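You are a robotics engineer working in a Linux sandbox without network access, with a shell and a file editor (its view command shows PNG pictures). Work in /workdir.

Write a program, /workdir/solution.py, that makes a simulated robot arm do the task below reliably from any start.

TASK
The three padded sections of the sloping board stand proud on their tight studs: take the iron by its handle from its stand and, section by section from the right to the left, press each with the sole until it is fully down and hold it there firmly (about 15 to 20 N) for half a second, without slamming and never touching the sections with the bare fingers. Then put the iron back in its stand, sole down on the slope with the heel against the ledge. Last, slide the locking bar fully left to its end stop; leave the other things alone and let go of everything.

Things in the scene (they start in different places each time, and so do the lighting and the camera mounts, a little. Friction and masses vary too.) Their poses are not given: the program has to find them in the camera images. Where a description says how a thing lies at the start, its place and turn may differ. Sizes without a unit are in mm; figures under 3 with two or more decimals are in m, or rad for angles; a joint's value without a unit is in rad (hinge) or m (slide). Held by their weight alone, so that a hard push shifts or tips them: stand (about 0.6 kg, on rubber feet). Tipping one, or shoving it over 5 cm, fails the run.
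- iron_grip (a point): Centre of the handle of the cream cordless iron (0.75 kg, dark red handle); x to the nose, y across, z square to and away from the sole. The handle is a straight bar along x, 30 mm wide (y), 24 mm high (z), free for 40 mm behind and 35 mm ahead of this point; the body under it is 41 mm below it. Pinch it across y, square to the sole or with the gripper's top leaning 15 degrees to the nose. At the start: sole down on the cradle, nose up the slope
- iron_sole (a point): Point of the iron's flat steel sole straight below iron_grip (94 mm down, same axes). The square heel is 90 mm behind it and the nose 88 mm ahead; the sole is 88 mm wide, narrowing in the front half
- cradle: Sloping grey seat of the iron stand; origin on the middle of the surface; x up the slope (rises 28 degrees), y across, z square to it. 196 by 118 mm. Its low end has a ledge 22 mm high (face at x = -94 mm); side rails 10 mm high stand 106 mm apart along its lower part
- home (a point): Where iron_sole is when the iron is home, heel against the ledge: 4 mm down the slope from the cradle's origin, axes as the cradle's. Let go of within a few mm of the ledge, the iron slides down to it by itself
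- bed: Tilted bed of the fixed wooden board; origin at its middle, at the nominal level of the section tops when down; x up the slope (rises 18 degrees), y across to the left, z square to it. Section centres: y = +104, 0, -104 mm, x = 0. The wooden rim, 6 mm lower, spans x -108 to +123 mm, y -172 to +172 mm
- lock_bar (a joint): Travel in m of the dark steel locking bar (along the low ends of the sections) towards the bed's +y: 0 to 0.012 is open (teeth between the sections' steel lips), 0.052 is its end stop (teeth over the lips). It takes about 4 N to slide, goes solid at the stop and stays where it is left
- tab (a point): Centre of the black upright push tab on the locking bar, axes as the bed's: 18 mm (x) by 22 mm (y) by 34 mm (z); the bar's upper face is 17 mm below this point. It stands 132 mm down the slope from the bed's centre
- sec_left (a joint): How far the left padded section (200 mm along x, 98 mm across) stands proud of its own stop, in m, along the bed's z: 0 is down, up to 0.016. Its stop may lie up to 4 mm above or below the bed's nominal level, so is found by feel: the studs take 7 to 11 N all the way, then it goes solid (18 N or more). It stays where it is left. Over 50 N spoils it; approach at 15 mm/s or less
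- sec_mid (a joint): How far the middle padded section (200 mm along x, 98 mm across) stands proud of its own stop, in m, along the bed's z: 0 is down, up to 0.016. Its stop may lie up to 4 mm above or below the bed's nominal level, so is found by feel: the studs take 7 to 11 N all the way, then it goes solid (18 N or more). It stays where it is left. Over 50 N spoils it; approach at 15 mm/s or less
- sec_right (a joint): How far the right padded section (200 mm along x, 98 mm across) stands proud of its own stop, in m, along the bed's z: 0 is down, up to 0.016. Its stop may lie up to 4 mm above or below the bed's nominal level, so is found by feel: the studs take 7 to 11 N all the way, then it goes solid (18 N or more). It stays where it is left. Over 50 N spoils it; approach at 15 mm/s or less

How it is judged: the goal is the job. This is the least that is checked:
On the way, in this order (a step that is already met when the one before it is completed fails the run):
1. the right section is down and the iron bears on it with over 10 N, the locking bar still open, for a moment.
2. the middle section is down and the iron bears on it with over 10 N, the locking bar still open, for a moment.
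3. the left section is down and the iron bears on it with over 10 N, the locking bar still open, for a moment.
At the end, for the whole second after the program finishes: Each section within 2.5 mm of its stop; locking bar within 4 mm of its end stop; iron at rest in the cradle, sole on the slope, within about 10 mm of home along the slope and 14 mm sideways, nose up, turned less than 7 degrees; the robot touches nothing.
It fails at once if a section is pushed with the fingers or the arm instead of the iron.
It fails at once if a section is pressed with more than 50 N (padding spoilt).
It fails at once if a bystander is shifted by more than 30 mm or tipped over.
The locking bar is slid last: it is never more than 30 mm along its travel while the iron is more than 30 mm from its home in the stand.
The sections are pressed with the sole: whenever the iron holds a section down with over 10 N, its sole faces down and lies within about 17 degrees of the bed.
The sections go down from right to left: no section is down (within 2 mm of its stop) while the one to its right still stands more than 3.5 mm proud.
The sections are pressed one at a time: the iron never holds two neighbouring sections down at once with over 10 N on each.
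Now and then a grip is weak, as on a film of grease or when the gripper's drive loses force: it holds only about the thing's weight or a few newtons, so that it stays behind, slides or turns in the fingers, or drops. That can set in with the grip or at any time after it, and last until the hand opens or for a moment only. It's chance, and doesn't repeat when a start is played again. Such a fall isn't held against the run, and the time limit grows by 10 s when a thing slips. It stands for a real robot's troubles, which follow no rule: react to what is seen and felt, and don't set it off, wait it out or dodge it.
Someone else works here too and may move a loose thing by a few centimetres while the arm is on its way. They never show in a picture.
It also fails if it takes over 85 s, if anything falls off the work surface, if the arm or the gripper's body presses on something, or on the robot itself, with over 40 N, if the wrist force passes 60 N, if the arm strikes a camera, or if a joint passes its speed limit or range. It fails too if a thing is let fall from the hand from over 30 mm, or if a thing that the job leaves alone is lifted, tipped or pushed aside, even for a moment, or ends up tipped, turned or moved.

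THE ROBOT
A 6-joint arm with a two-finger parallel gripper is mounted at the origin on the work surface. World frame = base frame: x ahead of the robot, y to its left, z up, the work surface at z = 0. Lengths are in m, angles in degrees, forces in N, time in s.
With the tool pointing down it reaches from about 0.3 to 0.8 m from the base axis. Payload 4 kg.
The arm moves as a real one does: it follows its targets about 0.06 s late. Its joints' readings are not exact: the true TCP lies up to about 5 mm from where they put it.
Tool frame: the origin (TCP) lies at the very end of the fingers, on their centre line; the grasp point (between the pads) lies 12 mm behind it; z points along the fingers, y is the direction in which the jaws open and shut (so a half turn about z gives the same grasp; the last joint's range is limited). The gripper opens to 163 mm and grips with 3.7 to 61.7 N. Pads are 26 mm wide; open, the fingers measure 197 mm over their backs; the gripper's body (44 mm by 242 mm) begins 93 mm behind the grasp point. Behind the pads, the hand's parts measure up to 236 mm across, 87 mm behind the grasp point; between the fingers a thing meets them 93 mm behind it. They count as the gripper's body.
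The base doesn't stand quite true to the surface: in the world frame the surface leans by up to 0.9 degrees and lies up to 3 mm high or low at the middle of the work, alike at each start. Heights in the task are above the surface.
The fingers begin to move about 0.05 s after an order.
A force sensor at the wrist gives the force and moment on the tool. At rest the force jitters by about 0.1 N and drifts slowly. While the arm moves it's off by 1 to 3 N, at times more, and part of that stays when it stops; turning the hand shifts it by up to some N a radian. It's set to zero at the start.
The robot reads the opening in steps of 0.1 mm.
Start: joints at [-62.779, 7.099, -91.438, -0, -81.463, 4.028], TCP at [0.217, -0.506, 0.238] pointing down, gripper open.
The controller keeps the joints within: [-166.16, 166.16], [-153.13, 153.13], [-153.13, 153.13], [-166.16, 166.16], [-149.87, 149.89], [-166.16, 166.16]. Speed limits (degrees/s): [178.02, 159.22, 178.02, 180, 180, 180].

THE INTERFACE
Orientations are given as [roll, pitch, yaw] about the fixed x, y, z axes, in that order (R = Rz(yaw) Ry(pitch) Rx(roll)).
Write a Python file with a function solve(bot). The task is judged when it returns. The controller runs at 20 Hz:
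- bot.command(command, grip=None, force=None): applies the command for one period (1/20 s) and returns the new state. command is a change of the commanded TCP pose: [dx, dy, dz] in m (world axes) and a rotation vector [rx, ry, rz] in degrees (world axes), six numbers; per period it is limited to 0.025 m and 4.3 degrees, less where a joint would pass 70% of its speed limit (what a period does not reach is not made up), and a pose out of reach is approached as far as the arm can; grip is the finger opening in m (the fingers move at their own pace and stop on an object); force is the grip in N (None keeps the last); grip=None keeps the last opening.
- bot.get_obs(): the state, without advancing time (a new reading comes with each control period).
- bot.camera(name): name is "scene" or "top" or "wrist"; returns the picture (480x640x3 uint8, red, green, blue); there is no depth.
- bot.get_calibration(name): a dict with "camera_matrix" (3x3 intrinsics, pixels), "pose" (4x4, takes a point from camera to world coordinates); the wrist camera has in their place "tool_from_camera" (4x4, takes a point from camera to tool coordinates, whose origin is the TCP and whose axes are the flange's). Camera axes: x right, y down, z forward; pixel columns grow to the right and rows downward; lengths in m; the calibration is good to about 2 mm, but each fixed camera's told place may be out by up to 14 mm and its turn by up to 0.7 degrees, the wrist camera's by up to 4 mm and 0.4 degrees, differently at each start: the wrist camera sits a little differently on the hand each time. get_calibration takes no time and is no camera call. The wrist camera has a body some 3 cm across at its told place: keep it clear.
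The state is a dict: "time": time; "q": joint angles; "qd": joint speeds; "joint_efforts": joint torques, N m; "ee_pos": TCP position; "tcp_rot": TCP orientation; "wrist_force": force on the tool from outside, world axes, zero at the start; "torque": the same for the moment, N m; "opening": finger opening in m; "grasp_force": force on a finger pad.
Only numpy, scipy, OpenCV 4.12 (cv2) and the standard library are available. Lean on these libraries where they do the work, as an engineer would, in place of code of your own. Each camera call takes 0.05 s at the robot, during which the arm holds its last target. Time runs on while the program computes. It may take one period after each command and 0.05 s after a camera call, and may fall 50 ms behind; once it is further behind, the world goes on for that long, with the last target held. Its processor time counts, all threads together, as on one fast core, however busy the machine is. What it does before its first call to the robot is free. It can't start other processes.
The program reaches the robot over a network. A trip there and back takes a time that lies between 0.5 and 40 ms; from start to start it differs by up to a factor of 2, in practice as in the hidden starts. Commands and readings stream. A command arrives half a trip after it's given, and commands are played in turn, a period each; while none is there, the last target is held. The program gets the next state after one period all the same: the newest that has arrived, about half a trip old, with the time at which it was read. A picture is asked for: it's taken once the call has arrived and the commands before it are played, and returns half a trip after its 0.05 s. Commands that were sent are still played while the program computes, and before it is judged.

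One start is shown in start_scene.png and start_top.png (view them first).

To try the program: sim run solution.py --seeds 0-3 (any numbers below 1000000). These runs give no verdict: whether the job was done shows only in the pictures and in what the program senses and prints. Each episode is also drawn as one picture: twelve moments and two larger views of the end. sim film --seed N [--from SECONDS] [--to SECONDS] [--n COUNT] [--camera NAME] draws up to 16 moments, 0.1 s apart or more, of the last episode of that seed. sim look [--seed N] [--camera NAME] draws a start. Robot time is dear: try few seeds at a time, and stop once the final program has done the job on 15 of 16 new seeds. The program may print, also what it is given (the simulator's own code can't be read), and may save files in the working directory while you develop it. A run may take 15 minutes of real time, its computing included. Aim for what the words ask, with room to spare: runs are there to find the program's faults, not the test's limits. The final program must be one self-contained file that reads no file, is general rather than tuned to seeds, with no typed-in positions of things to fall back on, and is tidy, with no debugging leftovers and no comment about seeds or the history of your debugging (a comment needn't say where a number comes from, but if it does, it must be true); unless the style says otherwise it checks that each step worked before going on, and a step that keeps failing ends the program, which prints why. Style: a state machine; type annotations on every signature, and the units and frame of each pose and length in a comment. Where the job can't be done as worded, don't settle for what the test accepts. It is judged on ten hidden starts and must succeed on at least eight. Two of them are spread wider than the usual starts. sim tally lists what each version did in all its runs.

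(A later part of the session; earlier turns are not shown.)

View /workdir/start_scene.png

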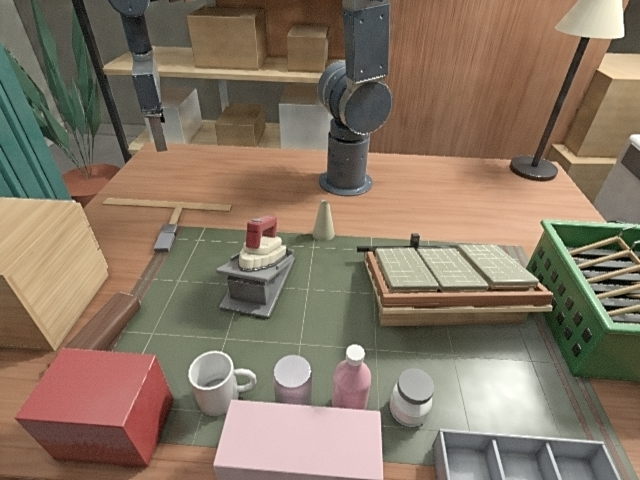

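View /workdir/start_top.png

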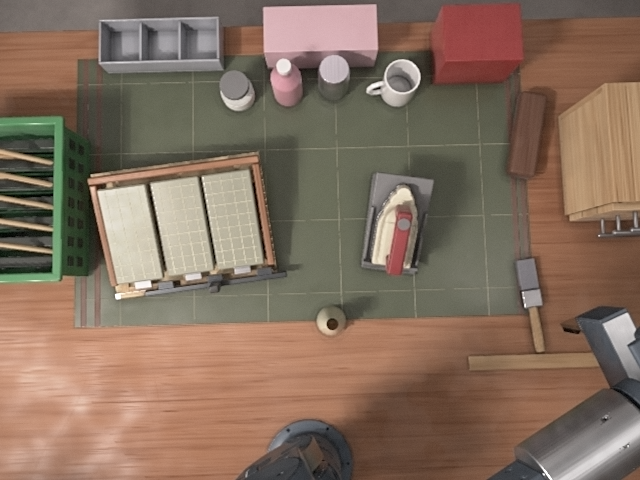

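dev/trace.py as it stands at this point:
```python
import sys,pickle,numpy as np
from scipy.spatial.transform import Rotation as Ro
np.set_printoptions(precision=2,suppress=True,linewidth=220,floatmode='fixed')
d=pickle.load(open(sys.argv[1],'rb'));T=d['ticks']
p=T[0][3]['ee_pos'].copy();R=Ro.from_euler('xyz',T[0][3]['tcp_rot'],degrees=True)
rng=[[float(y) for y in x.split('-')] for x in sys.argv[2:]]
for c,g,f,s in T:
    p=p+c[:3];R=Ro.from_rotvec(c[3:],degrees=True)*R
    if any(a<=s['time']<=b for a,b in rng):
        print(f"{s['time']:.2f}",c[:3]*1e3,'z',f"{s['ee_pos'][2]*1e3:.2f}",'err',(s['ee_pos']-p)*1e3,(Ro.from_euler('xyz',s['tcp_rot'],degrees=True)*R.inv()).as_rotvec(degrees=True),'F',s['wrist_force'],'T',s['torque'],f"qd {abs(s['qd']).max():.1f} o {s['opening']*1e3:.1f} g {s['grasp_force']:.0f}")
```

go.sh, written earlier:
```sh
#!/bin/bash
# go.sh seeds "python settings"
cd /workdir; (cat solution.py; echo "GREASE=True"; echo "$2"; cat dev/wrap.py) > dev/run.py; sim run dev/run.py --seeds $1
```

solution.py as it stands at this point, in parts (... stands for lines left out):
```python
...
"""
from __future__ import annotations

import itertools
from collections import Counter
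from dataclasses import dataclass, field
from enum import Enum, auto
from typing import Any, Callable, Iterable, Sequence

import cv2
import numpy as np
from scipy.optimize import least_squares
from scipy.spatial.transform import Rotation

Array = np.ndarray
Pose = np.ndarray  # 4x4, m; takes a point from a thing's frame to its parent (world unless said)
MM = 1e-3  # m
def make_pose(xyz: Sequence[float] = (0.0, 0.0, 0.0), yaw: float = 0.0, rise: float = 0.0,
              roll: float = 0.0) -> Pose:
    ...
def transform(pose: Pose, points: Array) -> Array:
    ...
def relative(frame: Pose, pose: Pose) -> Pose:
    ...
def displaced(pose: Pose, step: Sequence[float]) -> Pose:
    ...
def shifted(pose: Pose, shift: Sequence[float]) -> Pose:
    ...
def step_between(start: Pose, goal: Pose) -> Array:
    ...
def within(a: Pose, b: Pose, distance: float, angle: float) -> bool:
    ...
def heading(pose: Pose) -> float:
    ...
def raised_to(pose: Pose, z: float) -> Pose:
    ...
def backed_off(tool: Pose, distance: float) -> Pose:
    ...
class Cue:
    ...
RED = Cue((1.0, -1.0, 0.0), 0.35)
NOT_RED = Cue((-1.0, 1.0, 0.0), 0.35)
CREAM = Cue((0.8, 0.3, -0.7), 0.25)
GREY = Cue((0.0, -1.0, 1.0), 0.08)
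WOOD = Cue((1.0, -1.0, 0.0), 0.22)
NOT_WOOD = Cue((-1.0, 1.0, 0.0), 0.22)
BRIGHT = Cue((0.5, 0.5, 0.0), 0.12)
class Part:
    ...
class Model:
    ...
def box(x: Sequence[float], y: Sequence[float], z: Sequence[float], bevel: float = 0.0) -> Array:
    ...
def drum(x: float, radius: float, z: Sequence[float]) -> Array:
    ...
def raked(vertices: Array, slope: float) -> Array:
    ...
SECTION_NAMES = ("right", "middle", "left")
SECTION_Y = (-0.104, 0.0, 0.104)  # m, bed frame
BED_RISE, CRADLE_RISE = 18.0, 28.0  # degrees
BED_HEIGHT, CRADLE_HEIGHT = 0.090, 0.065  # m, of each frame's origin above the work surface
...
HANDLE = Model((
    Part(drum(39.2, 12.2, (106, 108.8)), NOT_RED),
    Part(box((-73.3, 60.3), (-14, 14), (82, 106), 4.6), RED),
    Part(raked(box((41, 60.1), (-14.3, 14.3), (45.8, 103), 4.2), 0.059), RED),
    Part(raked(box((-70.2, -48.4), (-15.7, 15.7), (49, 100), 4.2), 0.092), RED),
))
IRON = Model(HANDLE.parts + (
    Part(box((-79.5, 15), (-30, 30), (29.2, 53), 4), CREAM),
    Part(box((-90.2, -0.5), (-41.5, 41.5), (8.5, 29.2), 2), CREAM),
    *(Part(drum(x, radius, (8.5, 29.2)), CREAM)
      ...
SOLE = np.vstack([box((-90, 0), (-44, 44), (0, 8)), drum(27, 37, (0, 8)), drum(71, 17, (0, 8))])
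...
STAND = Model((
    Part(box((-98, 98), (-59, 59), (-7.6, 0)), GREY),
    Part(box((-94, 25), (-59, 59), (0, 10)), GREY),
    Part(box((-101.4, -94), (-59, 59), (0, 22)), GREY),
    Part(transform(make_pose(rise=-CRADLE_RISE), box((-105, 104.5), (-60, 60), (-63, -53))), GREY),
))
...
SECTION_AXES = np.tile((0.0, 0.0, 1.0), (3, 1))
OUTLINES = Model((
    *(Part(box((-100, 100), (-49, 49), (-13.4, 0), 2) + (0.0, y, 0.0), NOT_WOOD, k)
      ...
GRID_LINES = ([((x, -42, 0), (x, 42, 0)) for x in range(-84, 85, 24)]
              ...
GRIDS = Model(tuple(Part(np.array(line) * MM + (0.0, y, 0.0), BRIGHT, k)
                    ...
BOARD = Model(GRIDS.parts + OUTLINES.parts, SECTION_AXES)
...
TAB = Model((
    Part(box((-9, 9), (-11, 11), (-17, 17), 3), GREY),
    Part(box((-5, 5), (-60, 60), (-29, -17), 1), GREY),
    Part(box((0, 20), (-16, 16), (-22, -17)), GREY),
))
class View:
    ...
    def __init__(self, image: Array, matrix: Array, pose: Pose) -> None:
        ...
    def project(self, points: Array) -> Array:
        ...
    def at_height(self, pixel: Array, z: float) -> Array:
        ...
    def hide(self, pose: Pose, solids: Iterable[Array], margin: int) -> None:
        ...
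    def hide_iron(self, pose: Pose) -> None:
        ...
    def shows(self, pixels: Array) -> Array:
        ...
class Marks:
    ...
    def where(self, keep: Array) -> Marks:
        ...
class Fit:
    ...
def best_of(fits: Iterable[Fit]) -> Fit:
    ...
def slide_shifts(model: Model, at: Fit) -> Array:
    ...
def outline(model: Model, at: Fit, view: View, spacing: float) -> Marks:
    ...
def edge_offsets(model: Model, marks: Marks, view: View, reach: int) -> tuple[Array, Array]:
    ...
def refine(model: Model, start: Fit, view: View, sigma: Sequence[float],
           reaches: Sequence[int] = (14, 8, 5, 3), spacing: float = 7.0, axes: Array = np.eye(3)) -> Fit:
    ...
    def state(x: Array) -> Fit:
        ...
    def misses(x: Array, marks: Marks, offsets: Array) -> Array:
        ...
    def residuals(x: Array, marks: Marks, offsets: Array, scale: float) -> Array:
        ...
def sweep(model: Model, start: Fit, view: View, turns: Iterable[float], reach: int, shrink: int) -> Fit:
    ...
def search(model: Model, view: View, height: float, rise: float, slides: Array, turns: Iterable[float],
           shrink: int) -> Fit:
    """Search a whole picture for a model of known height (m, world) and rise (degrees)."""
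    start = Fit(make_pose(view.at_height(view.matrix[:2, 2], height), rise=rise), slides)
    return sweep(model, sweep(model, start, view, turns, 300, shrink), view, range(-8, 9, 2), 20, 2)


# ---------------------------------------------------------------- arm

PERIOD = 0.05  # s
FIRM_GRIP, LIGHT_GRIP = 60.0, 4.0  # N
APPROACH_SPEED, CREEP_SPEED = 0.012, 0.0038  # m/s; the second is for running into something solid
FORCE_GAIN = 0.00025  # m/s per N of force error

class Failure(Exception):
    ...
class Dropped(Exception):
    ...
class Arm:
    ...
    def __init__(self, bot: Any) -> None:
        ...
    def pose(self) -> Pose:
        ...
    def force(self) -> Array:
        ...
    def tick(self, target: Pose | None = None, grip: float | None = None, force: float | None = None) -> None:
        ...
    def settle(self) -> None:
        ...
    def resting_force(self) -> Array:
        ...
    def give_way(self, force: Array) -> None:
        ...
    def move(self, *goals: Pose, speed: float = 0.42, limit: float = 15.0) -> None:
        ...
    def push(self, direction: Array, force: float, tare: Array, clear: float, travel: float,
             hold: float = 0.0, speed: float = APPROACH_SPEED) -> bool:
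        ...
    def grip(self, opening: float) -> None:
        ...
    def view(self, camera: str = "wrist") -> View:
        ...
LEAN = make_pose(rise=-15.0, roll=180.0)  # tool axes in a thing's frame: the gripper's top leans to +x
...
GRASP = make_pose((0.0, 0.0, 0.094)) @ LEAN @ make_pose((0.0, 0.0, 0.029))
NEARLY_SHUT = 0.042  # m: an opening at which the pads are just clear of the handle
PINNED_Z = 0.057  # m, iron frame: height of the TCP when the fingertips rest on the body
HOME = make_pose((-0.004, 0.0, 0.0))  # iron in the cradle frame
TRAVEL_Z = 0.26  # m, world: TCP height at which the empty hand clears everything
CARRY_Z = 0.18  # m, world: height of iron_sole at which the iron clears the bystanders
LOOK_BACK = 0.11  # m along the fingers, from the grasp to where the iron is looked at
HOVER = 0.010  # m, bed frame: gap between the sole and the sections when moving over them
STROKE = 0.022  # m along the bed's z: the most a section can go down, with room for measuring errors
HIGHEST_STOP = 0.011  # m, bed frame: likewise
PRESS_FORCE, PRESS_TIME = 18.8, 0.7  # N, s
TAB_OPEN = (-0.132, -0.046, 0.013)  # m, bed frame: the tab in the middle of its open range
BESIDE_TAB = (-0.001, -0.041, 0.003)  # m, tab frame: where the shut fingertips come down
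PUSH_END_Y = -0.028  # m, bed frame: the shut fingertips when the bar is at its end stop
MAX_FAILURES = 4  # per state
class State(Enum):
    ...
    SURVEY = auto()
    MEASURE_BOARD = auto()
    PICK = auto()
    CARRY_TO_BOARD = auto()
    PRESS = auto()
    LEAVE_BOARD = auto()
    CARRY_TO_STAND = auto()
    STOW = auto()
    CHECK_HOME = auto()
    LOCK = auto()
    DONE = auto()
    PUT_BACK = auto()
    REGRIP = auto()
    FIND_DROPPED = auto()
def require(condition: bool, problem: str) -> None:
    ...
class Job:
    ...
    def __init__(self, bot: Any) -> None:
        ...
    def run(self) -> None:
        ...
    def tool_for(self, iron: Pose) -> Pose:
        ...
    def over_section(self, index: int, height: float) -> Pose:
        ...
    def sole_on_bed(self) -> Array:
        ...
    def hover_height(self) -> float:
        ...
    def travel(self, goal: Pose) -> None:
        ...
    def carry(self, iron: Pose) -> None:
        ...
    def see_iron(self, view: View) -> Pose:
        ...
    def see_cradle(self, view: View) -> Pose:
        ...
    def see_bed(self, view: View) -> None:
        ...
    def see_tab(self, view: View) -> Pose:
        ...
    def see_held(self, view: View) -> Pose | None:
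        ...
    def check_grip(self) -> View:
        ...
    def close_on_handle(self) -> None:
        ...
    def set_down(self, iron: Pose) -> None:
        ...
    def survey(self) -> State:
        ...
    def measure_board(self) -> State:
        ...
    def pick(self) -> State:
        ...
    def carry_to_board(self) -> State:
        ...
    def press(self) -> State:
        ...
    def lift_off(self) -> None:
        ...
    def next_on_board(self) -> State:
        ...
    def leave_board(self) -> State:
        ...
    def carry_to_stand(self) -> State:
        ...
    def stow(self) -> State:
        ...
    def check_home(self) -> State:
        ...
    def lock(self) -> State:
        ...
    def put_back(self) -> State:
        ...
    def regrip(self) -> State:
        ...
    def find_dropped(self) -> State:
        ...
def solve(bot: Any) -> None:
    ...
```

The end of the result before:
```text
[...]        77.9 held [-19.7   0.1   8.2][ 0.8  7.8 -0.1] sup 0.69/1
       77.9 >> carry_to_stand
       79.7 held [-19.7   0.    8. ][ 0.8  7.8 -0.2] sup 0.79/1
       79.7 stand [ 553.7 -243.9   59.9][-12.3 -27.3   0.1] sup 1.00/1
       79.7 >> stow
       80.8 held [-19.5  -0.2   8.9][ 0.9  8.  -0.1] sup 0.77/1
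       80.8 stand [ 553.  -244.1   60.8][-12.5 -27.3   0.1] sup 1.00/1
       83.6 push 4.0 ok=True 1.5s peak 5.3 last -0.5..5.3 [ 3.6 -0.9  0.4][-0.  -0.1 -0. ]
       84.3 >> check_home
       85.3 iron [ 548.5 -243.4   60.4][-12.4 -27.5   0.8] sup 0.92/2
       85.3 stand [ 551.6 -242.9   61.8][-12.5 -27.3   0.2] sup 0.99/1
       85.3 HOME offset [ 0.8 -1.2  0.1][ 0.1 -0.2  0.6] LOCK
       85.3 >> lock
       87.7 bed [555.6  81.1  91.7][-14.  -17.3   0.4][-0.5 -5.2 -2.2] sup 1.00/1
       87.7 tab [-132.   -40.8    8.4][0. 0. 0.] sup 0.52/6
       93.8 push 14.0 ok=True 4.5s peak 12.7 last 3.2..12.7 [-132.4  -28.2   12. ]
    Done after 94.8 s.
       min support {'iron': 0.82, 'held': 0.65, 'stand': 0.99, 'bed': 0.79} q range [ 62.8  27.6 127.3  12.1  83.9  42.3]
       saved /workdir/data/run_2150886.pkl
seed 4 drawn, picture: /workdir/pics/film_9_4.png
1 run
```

```bash
cd /workdir; python3 dev/trace.py data/run_2150886.pkl 8.7-9.7 17.5-18.6 36.8-37.5| cut -c1-6,75-220; python3 dev/plot.py data/run_2150886.pkl 5 70
```

View /workdir/m2.png

```text
8.70 [ F [ 1.44 -0.13 -0.25] T [0.02 0.14 0.01] qd 0.1 o 39.7 g 0
8.75 [ F [ 1.50  0.00 -0.14] T [0.02 0.14 0.01] qd 0.0 o 37.8 g 0
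8.80 [ F [ 1.56 -0.14 -0.04] T [0.02 0.14 0.01] qd 0.1 o 35.8 g 0
8.85 [ F [ 1.37 -0.05 -0.07] T [0.02 0.14 0.01] qd 0.1 o 33.9 g 0
8.90 [ F [ 1.40 -0.21 -0.07] T [0.01 0.14 0.01] qd 0.1 o 31.9 g 0
8.95 [ F [1.62 0.13 0.40] T [0.19 0.14 0.03] qd 1.3 o 29.9 g 3
9.00 [ F [ 0.99 -0.73  0.29] T [-0.00  0.22 -0.03] qd 0.0 o 29.9 g 4
9.05 [ F [ 0.59 -0.26  0.49] T [-0.01  0.23 -0.04] qd 0.1 o 29.9 g 4
9.10 [ F [ 0.93 -0.36  0.51] T [-0.00  0.22 -0.03] qd 0.1 o 29.9 g 4
9.15 [ F [ 1.18 -0.41 -0.04] T [-0.04  0.17 -0.02] qd 0.0 o 29.9 g 4
9.28 [00] F [ 1.31 -0.54 -0.28] T [-0.04  0.17 -0.03] qd 0.0 o 29.9 g 4
9.33 [00] F [ 1.62 -0.53 -0.49] T [-0.02  0.17 -0.03] qd 0.8 o 29.9 g 4
9.38 [00] F [ 1.75 -1.33 -0.68] T [-0.13  0.13 -0.06] qd 4.0 o 29.9 g 4
9.43 [03] F [ 0.58 -1.85 -1.49] T [-0.37  0.22 -0.13] qd 12.1 o 30.0 g 4
9.48 [ F [ 1.12 -1.93 -0.13] T [-0.34  0.26 -0.13] qd 12.0 o 30.0 g 4
9.53 [09] F [ 0.53 -2.43  1.03] T [-0.34  0.26 -0.13] qd 10.6 o 30.1 g 4
9.58 [[ 0.96 -2.33  1.53] T [-0.35  0.24 -0.14] qd 5.6 o 30.1 g 4
9.63 [[ 1.29 -1.52  0.55] T [-0.26  0.20 -0.12] qd 0.6 o 30.1 g 4
17.52 ] F [ 1.12 -0.43 -0.08] T [0.01 0.15 0.01] qd 0.0 o 39.7 g 0
17.57 ] F [ 1.34 -0.35  0.18] T [0.02 0.15 0.01] qd 0.1 o 37.8 g 0
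17.62 ] F [ 1.19 -0.57 -0.06] T [0.01 0.15 0.01] qd 0.1 o 35.8 g 0
17.68 ] F [ 1.22 -0.69  0.14] T [0.01 0.14 0.01] qd 0.1 o 33.9 g 0
17.73 ] F [ 0.99 -0.47  0.00] T [0.01 0.15 0.01] qd 0.1 o 31.9 g 0
17.77 ] F [ 0.50 -3.44  0.14] T [-0.32  0.31 -0.09] qd 1.3 o 29.9 g 3
17.82 ] F [ 0.75 -0.96  0.47] T [-0.18  0.24 -0.24] qd 0.1 o 29.0 g 60
17.88 ] F [ 0.50 -1.12  0.27] T [-0.16  0.24 -0.24] qd 0.0 o 29.0 g 60
17.93 ] F [ 0.71 -1.05  0.59] T [-0.16  0.24 -0.25] qd 0.1 o 29.0 g 60
17.98 ] F [ 0.93 -0.70  0.16] T [-0.07  0.18 -0.14] qd 0.1 o 29.3 g 35
18.10 .01] F [ 0.81 -1.08  0.02] T [-0.07  0.18 -0.05] qd 0.1 o 29.5 g 20
18.15 .01] F [ 1.47 -1.19 -2.35] T [-0.11  0.20 -0.04] qd 0.6 o 29.5 g 20
18.20 .00] F [ 2.35 -2.55 -2.95] T [-0.24  0.13 -0.08] qd 3.8 o 29.6 g 20
18.25 .02] F [ 1.68 -3.04 -3.91] T [-0.28  0.15 -0.13] qd 12.1 o 29.8 g 20
18.30 ] F [-0.00 -3.32 -4.33] T [-0.30  0.23 -0.13] qd 12.0 o 29.9 g 20
18.35 .09] F [ 0.56 -3.18 -2.69] T [-0.38  0.27 -0.18] qd 10.6 o 29.9 g 20
18.40  [ 0.03 -2.20 -0.59] T [-0.39  0.28 -0.22] qd 5.6 o 30.0 g 20
18.45  [ 0.76 -1.12 -0.88] T [-0.29  0.23 -0.21] qd 0.7 o 30.0 g 20
18.57 ] F [ 0.12 -2.20  1.32] T [-0.46  0.19 -0.24] qd 1.5 o 30.0 g 20
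36.81 .16] F [ 0.16 -1.40 -6.31] T [-0.13  0.15  0.00] qd 17.6 o 29.0 g 60
36.86 .13] F [ 0.87 -1.94 -6.86] T [-0.09  0.15  0.01] qd 19.8 o 29.0 g 60
36.91 .10] F [ 2.83 -0.37 -6.39] T [-0.07 -0.19  0.00] qd 21.3 o 29.9 g 4
36.96 .06] F [ 2.17 -1.06 -6.36] T [-0.08 -0.05  0.00] qd 21.7 o 30.0 g 4
37.01 .02] F [-1.72  0.24 -4.76] T [0.24 0.94 0.02] qd 21.5 o 30.0 g 4
37.06 .02] F [ 2.12  0.48 -9.03] T [-0.01  0.13  0.05] qd 20.2 o 30.0 g 4
37.11 .06] F [ 1.50 -0.94 -8.05] T [0.05 0.07 0.00] qd 18.3 o 30.0 g 4
37.16 ] F [ 1.16  0.76 -7.28] T [ 0.15 -0.01  0.01] qd 15.5 o 30.0 g 4
37.21 ] F [ 1.47  1.14 -6.92] T [0.11 0.04 0.01] qd 12.2 o 30.0 g 4
37.26 ] F [ 0.12  0.78 -6.38] T [0.11 0.03 0.01] qd 8.8 o 30.0 g 4
37.31 ] F [ 0.53  0.07 -7.05] T [0.11 0.03 0.01] qd 5.8 o 30.0 g 4
37.36 ] F [ 1.14  0.16 -6.67] T [0.09 0.02 0.01] qd 3.2 o 30.0 g 4
37.41  [ 1.42  0.23 -6.79] T [0.06 0.03 0.02] qd 1.2 o 30.0 g 4
37.46  [ 0.81 -0.07 -6.92] T [0.02 0.08 0.02] qd 0.4 o 30.0 g 4
```

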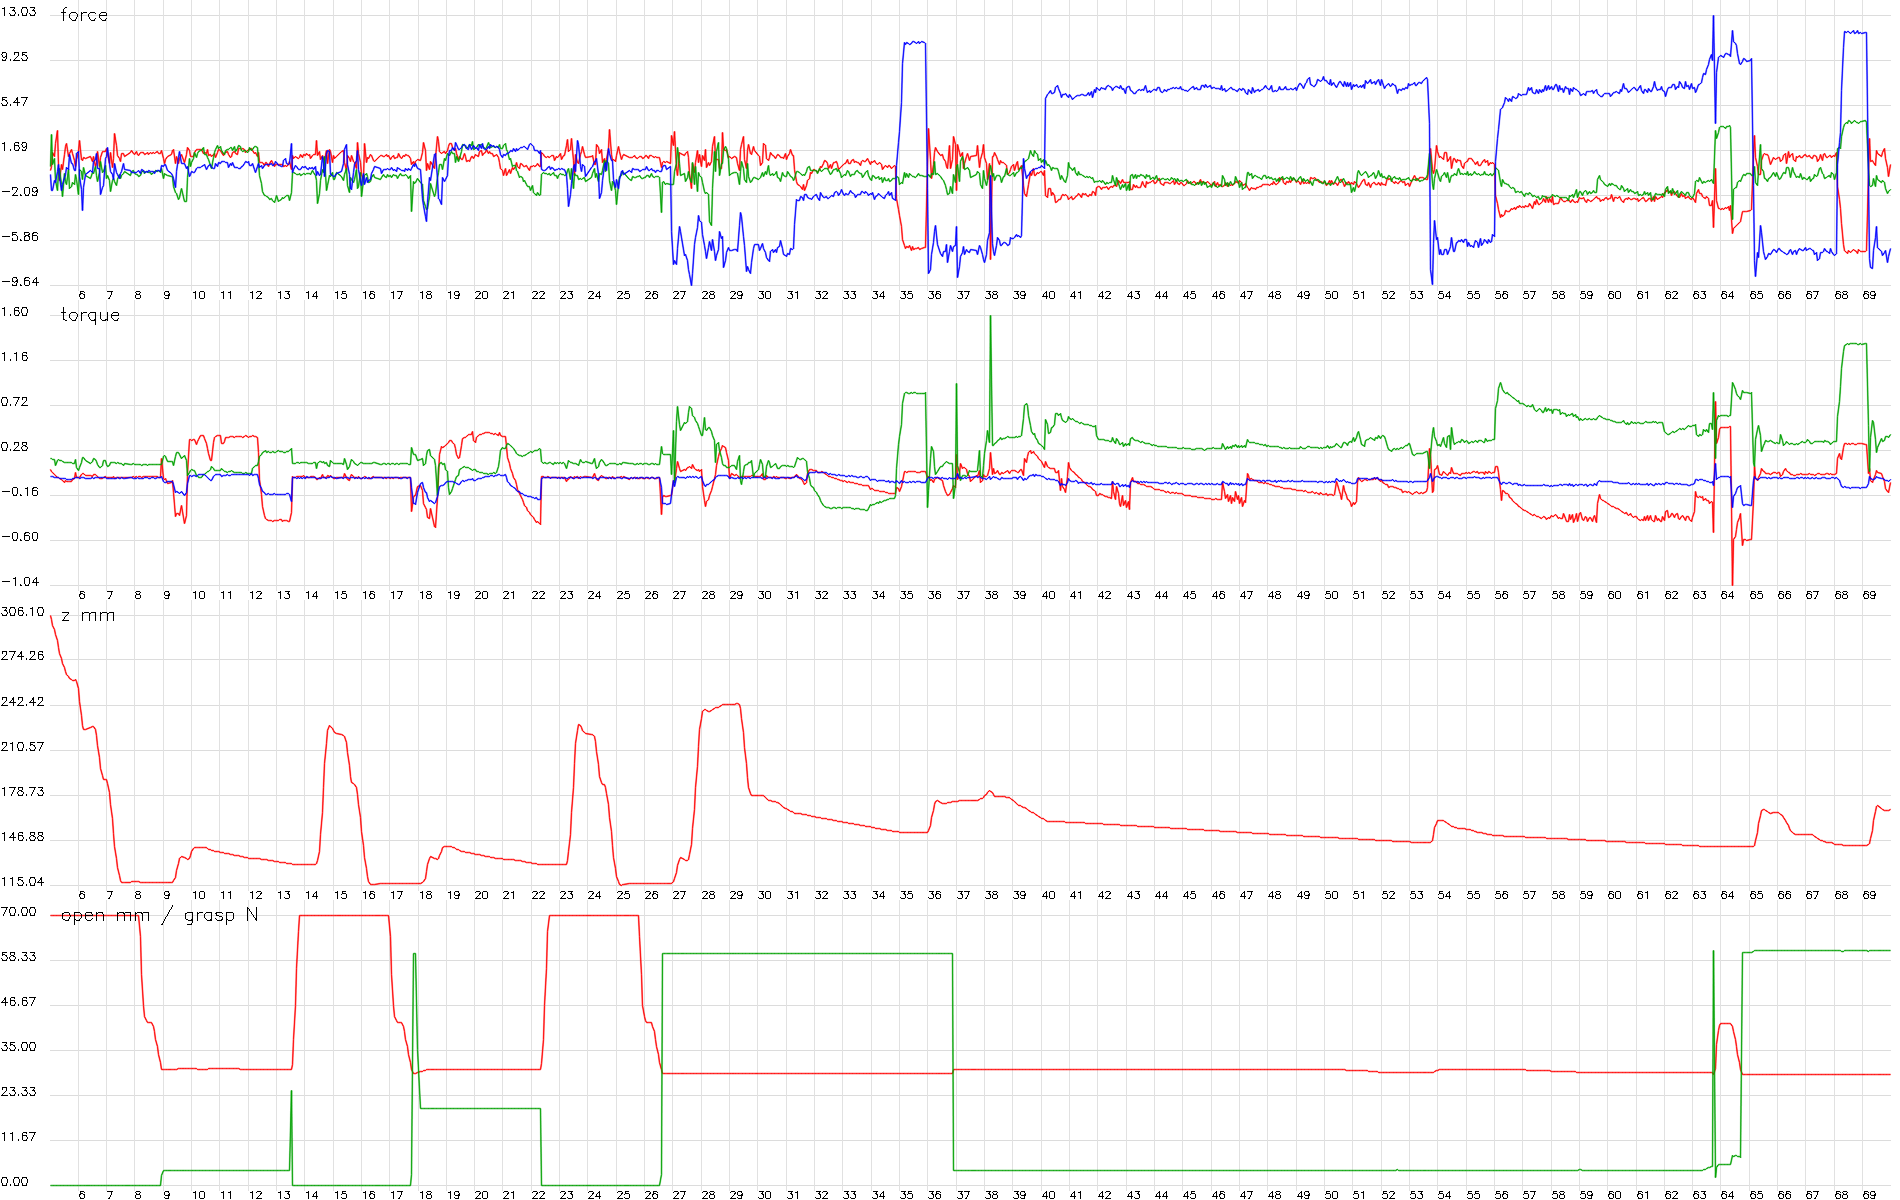

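```bash
cd /workdir; python3 - <<'E'
s=open('solution.py').read()
a=s.index("# ---------------------------------------------------------------- arm")
s=s[:a]+'''# ---------------------------------------------------------------- states

class State(Enum):
    """The steps of the job; the last three deal with a weak grip."""
    SURVEY = auto()
    MEASURE_BOARD = auto()
    PICK = auto()
    CARRY_TO_BOARD = auto()
    PRESS = auto()
    LEAVE_BOARD = auto()
    CARRY_TO_STAND = auto()
    STOW = auto()
    CHECK_HOME = auto()
    LOCK = auto()
    DONE = auto()
    PUT_BACK = auto()
    REGRIP = auto()
    FIND_DROPPED = auto()


class Failure(Exception):
    """A step did not work; `remedy` is the state that deals with it, or None to try the step again."""

    def __init__(self, problem: str, remedy: State | None = None) -> None:
        super().__init__(problem)
        self.remedy = remedy


def require(condition: bool, problem: str, remedy: State | None = None) -> None:
    """Fail the current step unless the condition holds."""
    if not condition:
        raise Failure(problem, remedy)


# ---------------------------------------------------------------- arm

PERIOD = 0.05  # s
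FIRM_GRIP, LIGHT_GRIP = 60.0, 3.7  # N
APPROACH_SPEED, CREEP_SPEED = 0.012, 0.0038  # m/s; the second is for running into something solid
FORCE_GAIN = 0.00025  # m/s per N of force error


class Arm:
    """Smooth, force-guarded motion, and pictures."""

    def __init__(self, bot: Any) -> None:
        self.bot = bot
        self.state = bot.get_obs()
        self.target = self.pose  # tool, world: what the commands so far add up to
        self.loaded = False  # whether the fingers should be holding the iron
        self.loose = False  # whether that grip has given way at some time

    @property
    def pose(self) -> Pose:
        """The measured tool pose (world)."""
        roll, pitch, yaw = self.state["tcp_rot"]
        return make_pose(self.state["ee_pos"], yaw, -pitch, roll)

    @property
    def force(self) -> Array:
        """The force on the tool (N, world)."""
        return np.asarray(self.state["wrist_force"])

    def tick(self, target: Pose | None = None, grip: float | None = None, force: float | None = None) -> None:
        """One control period towards a tool pose (world), with an opening (m) and a grip force (N)."""
        target = self.target if target is None else target
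        self.state = self.bot.command(step_between(self.target, target), grip=grip, force=force)
        self.target = target
        if self.loaded:
            require(self.state["opening"] > 0.02, "the iron is not between the fingers", State.FIND_DROPPED)
            self.loose |= self.state["grasp_force"] < 0.7 * FIRM_GRIP

    def settle(self) -> None:
        """Wait until the joints stand still."""
        for count in range(12):
            self.tick()
            if count >= 1 and np.max(np.abs(self.state["qd"])) < 0.8:
                return

    def resting_force(self) -> Array:
        """The force on the tool (N, world), averaged over a moment."""
        samples = []
        for _ in range(3):
            self.tick()
            samples.append(self.force)
        return np.mean(samples, axis=0)

    def stop(self, retreat: Array) -> None:
        """Stop at once, a vector (m, world) away from where the tool is."""
        self.tick(shifted(self.pose, retreat))
        self.settle()
        self.target = self.pose

    def path(self, goals: Sequence[Pose], speed: float) -> Iterator[Pose]:
        """Tool poses (world), one per period, of overlapping minimum-jerk legs at up to `speed` (m/s)."""
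        acceleration = 1.2 if self.loaded else 1.8  # m/s^2
        start = self.target
        legs, end, overlap = [], 0.0, 0.0  # a leg is (step, start time, duration)
        for source, goal in zip((start, *goals), goals):
            step = step_between(source, goal)
            distance, angle = np.linalg.norm(step[:3]), np.linalg.norm(step[3:])
            duration = max(1.875 * distance / speed, np.sqrt(5.8 * distance / acceleration),
                           1.875 * angle / 70.0, np.sqrt(5.8 * angle / 300.0), PERIOD)
            legs.append((step, end - min(overlap, duration / 4), duration))
            end, overlap = legs[-1][1] + duration, duration / 4
        for time in np.arange(1, np.ceil(end / PERIOD) + 1) * PERIOD:
            target = start
            for step, begin, duration in legs:
                u = np.clip((time - begin) / duration, 0.0, 1.0)
                target = displaced(target, step * u ** 3 * (10 - 15 * u + 6 * u * u))
            yield target

    def move(self, *goals: Pose, speed: float = 0.42, limit: float = 15.0, stop_on_slip: bool = False) -> None:
        """Go through tool poses (world) at up to `speed` (m/s); fail if the force changes by `limit` (N)."""
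        tare, lightened = self.force, 0
        stop_on_slip = stop_on_slip and not self.loose
        for target in self.path(goals, speed):
            self.tick(target)
            change = self.force - tare
            lightened = lightened + 1 if change[2] > 5.0 else 0  # periods without the iron's weight
            if np.linalg.norm(change) > limit:
                self.stop(0.003 * change / np.linalg.norm(change))
                raise Failure("the hand met something on its way")
            if stop_on_slip and (self.loose or lightened >= 2):
                self.stop(np.zeros(3))
                raise Failure("the iron seems to be slipping")
        self.settle()
        if not within(self.pose, self.target, 0.008, 2.0):
            self.target = self.pose
            raise Failure("the arm did not reach its goal")

    def push(self, direction: Array, force: float, tare: Array, clear: float, travel: float,
             hold: float = 0.0, speed: float = APPROACH_SPEED) -> bool:
        """Advance along a unit direction (world) until it resists with about `force` (N) for `hold` (s).

        Nothing solid is expected for the first `clear` (m), which is covered at `speed` (m/s).
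        `tare` is the force (N, world) out of contact. False if nothing resists within `travel` (m)
        or if a sound grip gives way.
        """
        origin, was_loose, held = self.target[:3, 3], self.loose, 0.0
        for _ in range(int(11.0 / PERIOD)):
            load = (tare - self.force) @ direction
            advance = (self.target[:3, 3] - origin) @ direction
            held = held + PERIOD if load > 0.86 * force else 0.0
            if held > hold:
                return True
            if advance > travel or self.loose != was_loose:
                break
            if load < 0.68 * force:
                velocity = speed if advance < clear else CREEP_SPEED
            else:
                velocity = max(FORCE_GAIN * (force - load), -CREEP_SPEED)
            self.tick(shifted(self.target, direction * velocity * PERIOD))
        return False

    def grip(self, opening: float) -> None:
        """Send the fingers to an opening (m) at full force and wait until they stop."""
        self.loaded = self.loose = False
        self.tick(grip=opening, force=FIRM_GRIP)
        for count in range(30):
            before = self.state["opening"]
            self.tick()
            if count >= 2 and abs(self.state["opening"] - before) < 0.0003:
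                return

    def view(self, camera: str = "wrist") -> View:
        """A picture; in the wrist camera's, the fingers are hidden."""
        image = self.bot.camera(camera)
        self.state = self.bot.get_obs()
        calibration = self.bot.get_calibration(camera)
        matrix = np.asarray(calibration["camera_matrix"])
        if camera != "wrist":
            return View(image, matrix, np.asarray(calibration["pose"]))
        view = View(image, matrix, self.pose @ np.asarray(calibration["tool_from_camera"]))
        inner = self.state["opening"] / 2 / MM
        finger = box((-14, 14), (inner, inner + 17), (-110, 0))  # m, tool frame
        view.hide(self.pose, (finger, finger * (1, -1, 1)), 14)
        return view


# ---------------------------------------------------------------- the job

LEAN = make_pose(rise=-15.0, roll=180.0)  # tool axes in a thing's frame: the gripper's top leans to +x
IRON_GRIP = make_pose((0.0, 0.0, 0.094))  # the handle's centre in the iron frame
GRASP = IRON_GRIP @ LEAN @ make_pose((0.0, 0.0, 0.029))  # tool in the iron frame: the handle mid-pad
PINNED_Z = 0.057  # m, iron frame: height of the TCP when the fingertips rest on the body
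NEARLY_SHUT = 0.044  # m: an opening at which the pads are just clear of the handle
HOME = make_pose((-0.004, 0.0, 0.0))  # iron in the cradle frame
TRAVEL_Z = 0.26  # m, world: TCP height at which the empty hand clears everything
CARRY_Z = 0.18  # m, world: height of iron_sole at which the iron clears the bystanders
LOOK_BACK = 0.11  # m along the fingers, from the grasp to where the iron is looked at
HOVER = 0.010  # m along the bed's z: gap between the sole and the sections when moving over them
STROKE = 0.022  # m along the bed's z: the most a section goes down, with room for measuring errors
HIGHEST_STOP = 0.011  # m, bed frame: the highest a stop lies, with room for measuring errors
PRESS_FORCE, PRESS_TIME = 18.5, 0.8  # N, s
PIN_FORCE = 25.0  # N: well above the iron's weight plus the drag of lightly shut pads
BAR_FORCE = 14.0  # N
TAB_OPEN = (-0.132, -0.046, 0.012)  # m, bed frame: the tab in the middle of its open range
BESIDE_TAB = (-0.001, -0.041, 0.003)  # m, tab frame: where the shut fingertips come down
BAR_SHUT_Y = -0.028  # m, bed frame: the shut fingertips when the bar is at its end stop
MAX_FAILURES = 5  # per state


class Job:
    """The state machine: one method per state, which returns the next state or raises a Failure."""

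    def __init__(self, bot: Any) -> None:
        self.arm = Arm(bot)
        self.parked = self.arm.pose  # tool, world: out of the top camera's way
        self.bed = Fit(np.eye(4))  # bed, world; its slides are the section tops (m, bed frame)
        self.iron = np.eye(4)  # iron, world: where it last lay
        self.cradle: Pose | None = None  # cradle, world
        self.held = np.linalg.inv(GRASP)  # iron in the tool frame
        self.hanging = np.zeros(3)  # N, world: wrist force with the iron in the air over the board
        self.opening = 0.12  # m, of the fingers as they come down around the handle
        self.pressed = 0  # number of sections done

    def run(self) -> None:
        """Step through the states until the job is done or one of them keeps failing."""
        state, failures = State.SURVEY, Counter()
        while state is not State.DONE:
            try:
                state = getattr(self, state.name.lower())()
            except Failure as failure:
                print(f"{self.arm.state['time']:.1f} s, {state.name}: {failure}")
                failures[state] += 1
                if failures[state] > MAX_FAILURES:
                    print(f"Giving up: {state.name} keeps failing.")
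                    return
                state = failure.remedy or state
        print(f"Done after {self.arm.state['time']:.1f} s.")

    # ------------------------------------------------------------ seeing

    def see_iron(self, view: View) -> Pose:
        """The pose (world) of the iron, lying within some centimetres of where it last lay."""
        rough = sweep(HANDLE, Fit(self.iron), view, range(-16, 17, 4), 200, 4)
        fit = best_of(refine(IRON, start, view, (0.02, 0.02, 0.006, 2.0, 2.0, 4.0))
                      for start in (Fit(self.iron), rough))
        require(fit.support > 0.5, "the iron is not where it was", State.FIND_DROPPED)
        return fit.pose

    def see_cradle(self, view: View) -> Pose:
        """The pose (world) of the cradle, within some centimetres of where it last stood."""
        sigma = (0.01, 0.01, 0.001, 0.2, 0.2, 3.0)
        fit = refine(STAND, Fit(self.cradle), view, sigma, spacing=4.0)
        if fit.support < 0.9:
            rough = sweep(STAND, Fit(self.cradle), view, range(-18, 19, 3), 120, 4)
            fit = best_of((fit, refine(STAND, rough, view, sigma, spacing=4.0)))
        require(fit.support > 0.6, "the wrist camera does not see the stand")
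        return fit.pose

    def see_bed(self, view: View) -> None:
        """Correct the bed's pose from close by, where the arm's own errors are those of the work."""
        sigma = (0.003, 0.003, 0.002, 0.3, 0.3, 0.5) + (0.002,) * 3
        fit = refine(GRIDS, self.bed, view, sigma, (9, 4), 14.0)
        if fit.support > 0.6:
            self.bed = fit

    def see_tab(self, view: View) -> Pose:
        """The pose (world) of the tab; under glare, the middle of its open range on the measured bed."""
        nominal = self.bed.pose @ make_pose(TAB_OPEN)
        sigma = (0.0, 0.003, 0.002, 0.0, 0.0, 0.0)
        fit = best_of(refine(TAB, Fit(nominal @ make_pose((0.0, y, z))), view, sigma, (8, 5, 3), 3.0,
                             nominal[:3, :3]) for y in (-0.004, 0.004) for z in (-0.004, 0.0, 0.004))
        return fit.pose if fit.support > 0.35 and within(fit.pose, nominal, 0.01, 1.0) else nominal

    def see_held(self, view: View) -> Pose | None:
        """The iron in the tool frame, or None if it cannot be made out between the fingers."""
        tool = self.arm.pose
        axes = tool[:3, :3]
        sigma = (0.004, 0.003, 0.004, 0.5, 1.5, 0.5)  # it slides and turns in the plane of the pads
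        fit = refine(IRON, Fit(tool @ self.held), view, sigma, (16, 8, 4), 9.0, axes)
        if fit.support < 0.62:
            sigma = (0.01, 0.004, 0.01, 2.0, 8.0, 2.0)
            slips = (make_pose((0.0, 0.0, sink - 0.02), rise=turn) @ make_pose((0.0, 0.0, 0.02))
                     for sink in (-0.016, 0.0, 0.016, 0.032) for turn in (-16.0, 0.0, 16.0))  # tool frame
            starts = (sweep(HANDLE, Fit(tool @ slip @ self.held), view, (0,), 160, 4) for slip in slips)
            rough = best_of(refine(IRON, start, view, sigma, (40, 20, 8), 16.0, axes) for start in starts)
            fit = best_of((fit, refine(IRON, rough, view, sigma, (16, 8, 4), 9.0, axes)))
        return relative(tool, fit.pose) if fit.support > 0.48 else None

    def check_grip(self) -> View:
        """Note whether the iron has moved in the fingers; returns the wrist view with the iron hidden."""
        view = self.arm.view()
        held = self.see_held(view)
        self.arm.loose |= held is None or not within(held, self.held, 0.005, 3.5)
        if held is not None and self.arm.loose:
            self.held = held
        view.hide_iron(self.arm.pose @ self.held)
        return view

    def sole_on_bed(self) -> Array:
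        """The held iron's sole point (m, bed frame)."""
        return relative(self.bed.pose, self.arm.pose @ self.held)[:3, 3]

    # ------------------------------------------------------------ moving

    def tool_for(self, iron: Pose) -> Pose:
        """The tool pose (world) that puts the held iron at a pose (world)."""
        return iron @ np.linalg.inv(self.held)

    def over_section(self, index: int, height: float) -> Pose:
        """The iron's pose (world) centred on a section, with its sole at a height (m, bed frame)."""
        return self.bed.pose @ make_pose((0.0, SECTION_Y[index], height))

    def hover_height(self) -> float:
        """The height (m, bed frame) at which the sole clears all sections."""
        return float(np.max(self.bed.slides)) + HOVER

    def travel(self, goal: Pose) -> None:
        """Take the empty hand over everything to a tool pose (world)."""
        start = self.arm.target
        if np.linalg.norm(goal[:2, 3] - start[:2, 3]) < 0.06:
            self.arm.move(goal)
        else:
            self.arm.move(raised_to(start, TRAVEL_Z), raised_to(goal, TRAVEL_Z), goal)

    def carry(self, iron: Pose) -> None:
        """Take the iron over the bystanders to above a pose (world); there is nowhere to stop on the way."""
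        self.arm.move(self.tool_for(raised_to(self.arm.target @ self.held, CARRY_Z)),
                      self.tool_for(raised_to(iron, CARRY_Z)), limit=20.0)

    def guide(self, iron: Pose, speed: float) -> None:
        """Take the iron straight to a pose (world) near a support, at up to `speed` (m/s)."""
        self.arm.move(self.tool_for(iron), speed=speed, limit=12.0, stop_on_slip=True)

    def hover(self, index: int, speed: float) -> View:
        """With a sound grip, bring the iron just over a section; returns the view from there."""
        view = self.check_grip()
        goal = self.over_section(index, self.hover_height())
        if not self.arm.loose and not within(self.arm.pose @ self.held, goal, 0.006, 2.0):
            self.guide(goal, speed)
            view = self.check_grip()
        require(not self.arm.loose, "the grip gave way", State.REGRIP)
        return view

    def lift_off(self) -> None:
        """Raise the iron square to the bed until it clears all sections."""
        rise = self.hover_height() - self.sole_on_bed()[2]
        self.arm.move(shifted(self.arm.target, rise * self.bed.pose[:3, 2]), limit=40.0)

    def close_on_handle(self) -> None:
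        """Shut the fingers, gently for the last bit, and note how the iron sits in them."""
        self.arm.grip(NEARLY_SHUT)
        for opening in np.arange(NEARLY_SHUT, 0.026, -0.0025):
            self.arm.tick(grip=opening)
        self.arm.grip(0.0)
        self.arm.loaded = True
        self.arm.tick()
        held = self.see_held(self.arm.view())
        if held is not None:
            self.held = held

    def set_down(self, iron: Pose) -> None:
        """Lower the iron by feel to a pose (world) just below it, unless it is there already; let go."""
        if relative(iron, self.arm.pose @ self.held)[2, 3] > 0.004:
            self.guide(iron @ make_pose((0.0, 0.0, 0.005)), 0.06)
            self.arm.push(-iron[:3, 2], 4.0, self.arm.resting_force(), 0.0, 0.010)
        self.iron = self.arm.pose @ self.held
        self.arm.grip(self.opening)

    # ------------------------------------------------------------ the states

    def survey(self) -> State:
        """Find the board and the iron roughly with the top camera."""
        view = self.arm.view("top")
        self.bed = search(OUTLINES, view, BED_HEIGHT, BED_RISE, np.full(3, 0.012), range(-60, 61, 6), 4)
        iron = search(HANDLE, view, CRADLE_HEIGHT, CRADLE_RISE, np.zeros(0), range(-72, 73, 8), 2)
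        require(self.bed.support > 0.2, "the top camera does not see the board")
        require(iron.support > 0.5, "the top camera does not see the iron")
        self.iron = iron.pose
        return State.MEASURE_BOARD

    def measure_board(self) -> State:
        """Measure the bed and the heights of its sections with the wrist camera."""
        self.travel(self.bed.pose @ make_pose((0.02, 0.023, 0.24), roll=180.0))
        view = self.arm.view()
        sigma = (0.01, 0.01, 0.0, 1.0, 1.0, 2.0) + (0.004,) * 3  # the board is fixed at its height
        rough = refine(OUTLINES, sweep(OUTLINES, self.bed, view, range(-4, 5, 2), 80, 4), view, sigma, (12, 6), 12.0)
        self.bed = refine(BOARD, rough, view, sigma, (7, 3), 12.0)
        require(self.bed.support > 0.4, "the wrist camera does not see the board")
        return State.PICK

    def pick(self) -> State:
        """Look at the iron from above and from around its handle, pinch it and lift it a little."""
        self.arm.tick(grip=self.opening, force=FIRM_GRIP)
        if not within(self.arm.target, self.iron @ GRASP, 0.03, 10.0):
            expected = self.iron
            self.travel(backed_off(expected @ GRASP, LOOK_BACK))
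            self.iron = self.see_iron(self.arm.view())
            require(within(self.iron, expected, 0.04, 10.0), "the iron has been moved")
            self.arm.move(backed_off(self.iron @ GRASP, 0.08), self.iron @ GRASP, speed=0.18, limit=10.0)
        self.iron = self.see_iron(self.arm.view())
        require(within(self.arm.target, self.iron @ GRASP, 0.03, 10.0), "the iron has been moved")
        if not within(self.arm.target, self.iron @ GRASP, 0.003, 1.5):
            self.arm.move(self.iron @ GRASP, speed=0.08, limit=10.0)
        if self.cradle is None:
            surface = self.bed.pose @ make_pose(rise=-BED_RISE)
            seat = relative(surface, self.iron @ np.linalg.inv(HOME))
            self.cradle = surface @ make_pose(seat[:3, 3], heading(seat), CRADLE_RISE)
        self.held = relative(self.arm.pose, self.iron)
        self.close_on_handle()
        self.arm.move(self.tool_for(self.arm.target @ self.held @ make_pose((0.003, 0.0, 0.016))), limit=25.0)
        self.check_grip()
        require(not self.arm.loose, "the grip gave way", State.PUT_BACK)
        return State.CARRY_TO_BOARD if self.pressed < len(SECTION_Y) else State.CARRY_TO_STAND

    def carry_to_board(self) -> State:
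        """Bring the iron above the next section."""
        self.carry(self.over_section(self.pressed, self.hover_height()))
        self.hanging = self.arm.force
        return State.PRESS

    def press(self) -> State:
        """Press the next section until it goes solid, hold it there, and lift off."""
        index = self.pressed
        self.see_bed(self.hover(index, 0.2))
        top = self.bed.slides[index]
        self.guide(self.over_section(index, top + 0.007), 0.04)
        self.hanging = self.arm.resting_force()
        gap = self.sole_on_bed()[2] - top
        solid = self.arm.push(-self.bed.pose[:3, 2], PRESS_FORCE, self.hanging, gap, gap + STROKE, PRESS_TIME)
        self.check_grip()
        self.bed.slides[index] = min(top, self.sole_on_bed()[2])
        down = solid and self.bed.slides[index] < HIGHEST_STOP
        self.pressed += int(down)
        require(not self.arm.loose, "the grip gave way", State.REGRIP)
        self.lift_off()
        require(down, f"the {SECTION_NAMES[index]} section did not go solid at its stop")
        return self.next_on_board()

    def next_on_board(self) -> State:
        """The state that follows when the iron hovers over the board."""
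        return State.PRESS if self.pressed < len(SECTION_Y) else State.LEAVE_BOARD

    def leave_board(self) -> State:
        """Take the iron low over the sections to the one nearest the stand."""
        stand_y = relative(self.bed.pose, self.cradle)[1, 3]  # m, bed frame
        self.hover(int(np.argmin(np.abs(stand_y - SECTION_Y))), 0.25)
        return State.CARRY_TO_STAND

    def carry_to_stand(self) -> State:
        """Bring the iron above the stand, a little aside so that the camera sees past it."""
        self.carry(self.cradle @ make_pose((0.025, 0.02, 0.115)))
        return State.STOW

    def stow(self) -> State:
        """Lower the iron between the rails and set it down with its heel just short of the ledge."""
        for _ in range(4):
            self.cradle = self.see_cradle(self.check_grip())
            iron, lined_up = self.arm.pose @ self.held, self.cradle @ make_pose((0.015, 0.0, 0.04))
            height = relative(self.cradle, iron)[2, 3]
            if height < 0.03 or within(iron, lined_up, 0.01, 4.0):
                break
            self.guide(lined_up, 0.2)
        if height > 0.016:
            self.guide(self.cradle @ HOME @ make_pose((0.009, 0.0, 0.014)), 0.1)
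        self.set_down(self.cradle @ HOME @ make_pose((0.003, 0.0, 0.0)))
        return State.CHECK_HOME

    def check_home(self) -> State:
        """Back off and see that the iron sits at home."""
        self.arm.move(backed_off(self.iron @ GRASP, LOOK_BACK))
        view = self.arm.view()
        self.iron = self.see_iron(view)
        view.hide_iron(self.iron)
        self.cradle = self.see_cradle(view)
        require(within(self.iron, self.cradle @ HOME, 0.008, 4.5), "the iron is not at home", State.PICK)
        return State.LOCK

    def lock(self) -> State:
        """Push the tab to the left with the shut fingers until the bar goes solid, then withdraw."""
        self.arm.tick(grip=0.0, force=20.0)
        beside = make_pose(BESIDE_TAB) @ LEAN  # tool, tab frame
        self.travel(backed_off(self.bed.pose @ make_pose(TAB_OPEN) @ beside, 0.07))
        view = self.arm.view()
        self.see_bed(view)
        self.arm.move(self.see_tab(view) @ beside, speed=0.12, limit=10.0)
        left = self.bed.pose[:3, 1]
        stroke = BAR_SHUT_Y - relative(self.bed.pose, self.arm.pose)[1, 3]
        solid = self.arm.push(left, BAR_FORCE, self.arm.resting_force(), stroke - 0.009, stroke + 0.015,
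                              hold=0.15, speed=0.025)
        reached = relative(self.bed.pose, self.arm.pose)[1, 3]
        free = shifted(self.arm.target, -0.012 * left)
        self.arm.move(free, backed_off(free, 0.10), limit=40.0)
        require(solid and reached > BAR_SHUT_Y - 0.010, "the locking bar did not go solid at its end stop")
        return State.DONE

    def put_back(self) -> State:
        """The grip gave way on lifting: set the iron down where it lay and take it afresh."""
        self.check_grip()
        self.set_down(self.iron)
        return State.PICK

    def regrip(self) -> State:
        """Renew the grip on a section, pinning the iron with the fingertips lest it slide down the slope."""
        self.check_grip()
        _, y, height = self.sole_on_bed()
        allowed = range(min(self.pressed + 1, len(SECTION_Y)))
        under = [k for k in allowed if abs(y - SECTION_Y[k]) < 0.09] or [allowed[-1]]
        index = under[int(np.argmin(self.bed.slides[under]))]  # the iron can always be dragged downstairs
        top = self.bed.slides[index]
        if abs(y - SECTION_Y[index]) > 0.005:
            self.arm.move(self.tool_for(self.over_section(index, height + 0.002)), speed=0.1, limit=30.0)
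            self.check_grip()
        if self.sole_on_bed()[2] > top + 0.008:
            self.arm.move(self.tool_for(self.over_section(index, top + 0.006)), speed=0.12, limit=20.0)
        self.arm.tick(force=LIGHT_GRIP)
        gap = relative(self.bed.pose, self.arm.pose)[2, 3] - PINNED_Z - top
        pinned = self.arm.push(-self.bed.pose[:3, 2], PIN_FORCE, self.hanging, gap - 0.004, gap + STROKE, 0.1)
        require(pinned, "the fingertips did not come to rest on the iron")
        self.close_on_handle()
        self.bed.slides[index] = self.sole_on_bed()[2]
        self.lift_off()
        return self.next_on_board()

    def find_dropped(self) -> State:
        """Get out of the way, find the fallen iron from above, and measure how it lies."""
        self.opening = 0.08
        self.arm.grip(self.opening)
        self.travel(self.parked)
        rough = search(HANDLE, self.arm.view("top"), 0.03, 15.0, np.zeros(0), range(-180, 180, 10), 2)
        require(rough.support > 0.4, "the top camera does not see the fallen iron's handle")
        handle = rough.pose @ IRON_GRIP
        self.travel(backed_off(handle @ LEAN, 0.16))
        view = self.arm.view()
        sigma = (0.03, 0.03, 0.03, 12.0, 12.0, 8.0)
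        ways_to_lie = ((0.09, 0.0), (0.125, 20.0), (0.17, 25.0))  # handle height (m, world), rise (degrees)
        guesses = (make_pose((*handle[:2, 3], z), heading(handle), rise, roll) @ np.linalg.inv(IRON_GRIP)
                   for z, rise in ways_to_lie for roll in (-25.0, 0.0, 25.0))
        fit = best_of(refine(IRON, sweep(HANDLE, Fit(guess), view, (-12, 0, 12), 120, 4), view, sigma,
                             (24, 14, 8, 5, 3), 9.0) for guess in guesses)
        require(fit.support > 0.55, "the wrist camera does not see the fallen iron upright")
        require(fit.pose[2, 2] > 0.6, "the iron lies on its side, where its handle cannot be pinched")
        self.iron = fit.pose
        return State.PICK


def solve(bot: Any) -> None:
    """Do the whole job."""
    cv2.setNumThreads(1)
    Job(bot).run()
'''
s=s.replace("Any, Callable, Iterable, Sequence","Any, Iterable, Iterator, Sequence")
open('solution.py','w').write(s)
E
dev/go.sh 6 "FAULTS=[('press1',0.6,0.034,0.2),('press2',3.5,'weak',99),('stow',1.3,0.034,0.15)]"
```

```text
seed 6: ran (41.52 s, 2.26 s of it while the program computed)
  peaks (forces smoothed over 0.04 s; joint_speed as a share of its limit): {'wrist_N': 15.91, 'joint_speed': 0.35}
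  printed:
       0.0 >> survey
       0.1 survey [569.5 158.5  90. ][ 16. -18.  -0.] 0.43 [ 496.6 -187.9   65. ][ -8. -28.   0.]
       0.1 >> measure_board
       4.4 bed [565.7 164.9  90. ][ 16.  -18.3   1.4][16.7 13.7 18.8] sup 0.92/2
       4.4 >> pick
       6.6 iron [ 499.1 -178.2   67.9][ -9.  -27.7   0.7] sup 0.86/2
       6.6 JUMP iron [2.3 9.9 2.1][-0.8  0.3  0.2]
       7.9 iron [ 499.2 -179.    66.6][ -8.7 -27.7   0.6] sup 0.84/2
       9.4 held [-1.3 -0.7 -2.2][ 0.2 -0.1  0.1] sup 0.82/1
       10.2 held [-2.1 -0.8 -2.4][0.3 0.3 0. ] sup 0.83/1
       10.2 >> carry_to_board
       12.1 >> press0
       12.2 held [-2.  -0.4 -2.8][0.2 0.2 0.2] sup 0.65/1
       13.0 held [-2.1 -0.5 -2.8][0.1 0.2 0.1] sup 0.76/1
       13.0 bed [566.7 164.8  90.2][ 15.8 -17.8   1.2][16.7 13.7 18.8] sup 0.99/1
       19.3 push 18.5 ok=True 5.8s peak 18.9 last 18.5..18.9 [   0.3 -104.5    1. ][ 0.  -0.1 -0. ]
       19.4 held [-2.  -1.  -2.8][ 0.1  0.1 -0.2] sup 0.74/1
       19.9 >> press1
       20.0 held [-2.3 -0.6 -3.2][0.1 0.2 0. ] sup 0.78/1
       20.6 FAULT on 0.034
       20.8 FAULT off
    21.0 s, PRESS: the iron seems to be slipping
       21.0 >> press1
       21.1 held [-27.2   2.  -26.6][-3.7  0.6  0.8] sup 0.76/14
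    21.1 s, PRESS: the grip gave way
       21.1 >> regrip
       21.4 held [-27.    2.1 -26.6][-3.8  0.5  0.8] sup 0.72/1
       23.2 held [-27.7   1.6 -30.9][ 0.1 -0.2  1.3] sup 0.84/1
       26.0 push 25.0 ok=True 2.8s peak 22.1 last 20.9..22.1 [   1.4 -105.6   -8.2][ 3.8 -0.7  0.5]
       27.1 held [-64.4   2.8 -18.5][-3.1  0.4  0.5] sup 0.92/14
       28.1 >> press1
       28.2 held [-57.9   2.8 -20.3][-2.8 -2.7  1. ] sup 0.90/1
    28.2 s, PRESS: the grip gave way
       28.2 >> regrip
       28.2 held [-58.9   2.9 -20.3][-2.8 -2.4  0.9] sup 0.90/1
       38.6 push 25.0 ok=False 9.3s peak 15.8 last 15.2..15.8 [   1.3 -104.5  -48.3][-0.  -0.1 -0. ]
    38.6 s, REGRIP: the fingertips did not come to rest on the iron
       38.6 >> regrip
       38.7 held None sup 0.35/14
       38.9 push 25.0 ok=False 0.1s peak 0.0 last 0.0..0.0 [   1.2 -104.5  -48.7][-0.  -0.1 -0. ]
    38.9 s, REGRIP: the fingertips did not come to rest on the iron
       38.9 >> regrip
       39.0 held None sup 0.35/14
       39.2 push 25.0 ok=False 0.1s peak 0.0 last 0.0..0.0 [   1.2 -104.5  -48.7][-0.  -0.1 -0. ]
    39.2 s, REGRIP: the fingertips did not come to rest on the iron
       39.2 >> regrip
       39.3 held None sup 0.36/14
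       39.6 push 25.0 ok=False 0.1s peak 0.0 last 0.0..0.0 [   1.2 -104.5  -48.7][-0.  -0.1 -0. ]
    39.6 s, REGRIP: the fingertips did not come to rest on the iron
       39.6 >> regrip
       39.6 held None sup 0.33/14
       39.9 push 25.0 ok=False 0.1s peak 0.0 last 0.0..0.0 [   1.2 -104.5  -48.7][-0.  -0.1 -0. ]
    39.9 s, REGRIP: the fingertips did not come to rest on the iron
       39.9 >> regrip
       40.0 held None sup 0.36/14
       40.2 push 25.0 ok=False 0.1s peak 0.0 last 0.0..0.0 [   1.2 -104.5  -48.7][-0.  -0.1 -0. ]
    40.2 s, REGRIP: the fingertips did not come to rest on the iron
    Giving up: REGRIP keeps failing.
       min support {'iron': 0.84, 'held': 0.33, 'bed': 0.92} q range [ 62.8  28.6 120.5   3.2  83.9  12.4]
       saved /workdir/data/run_2153527.pkl
seed 6 drawn, picture: /workdir/pics/film_10_6.png
1 run
```

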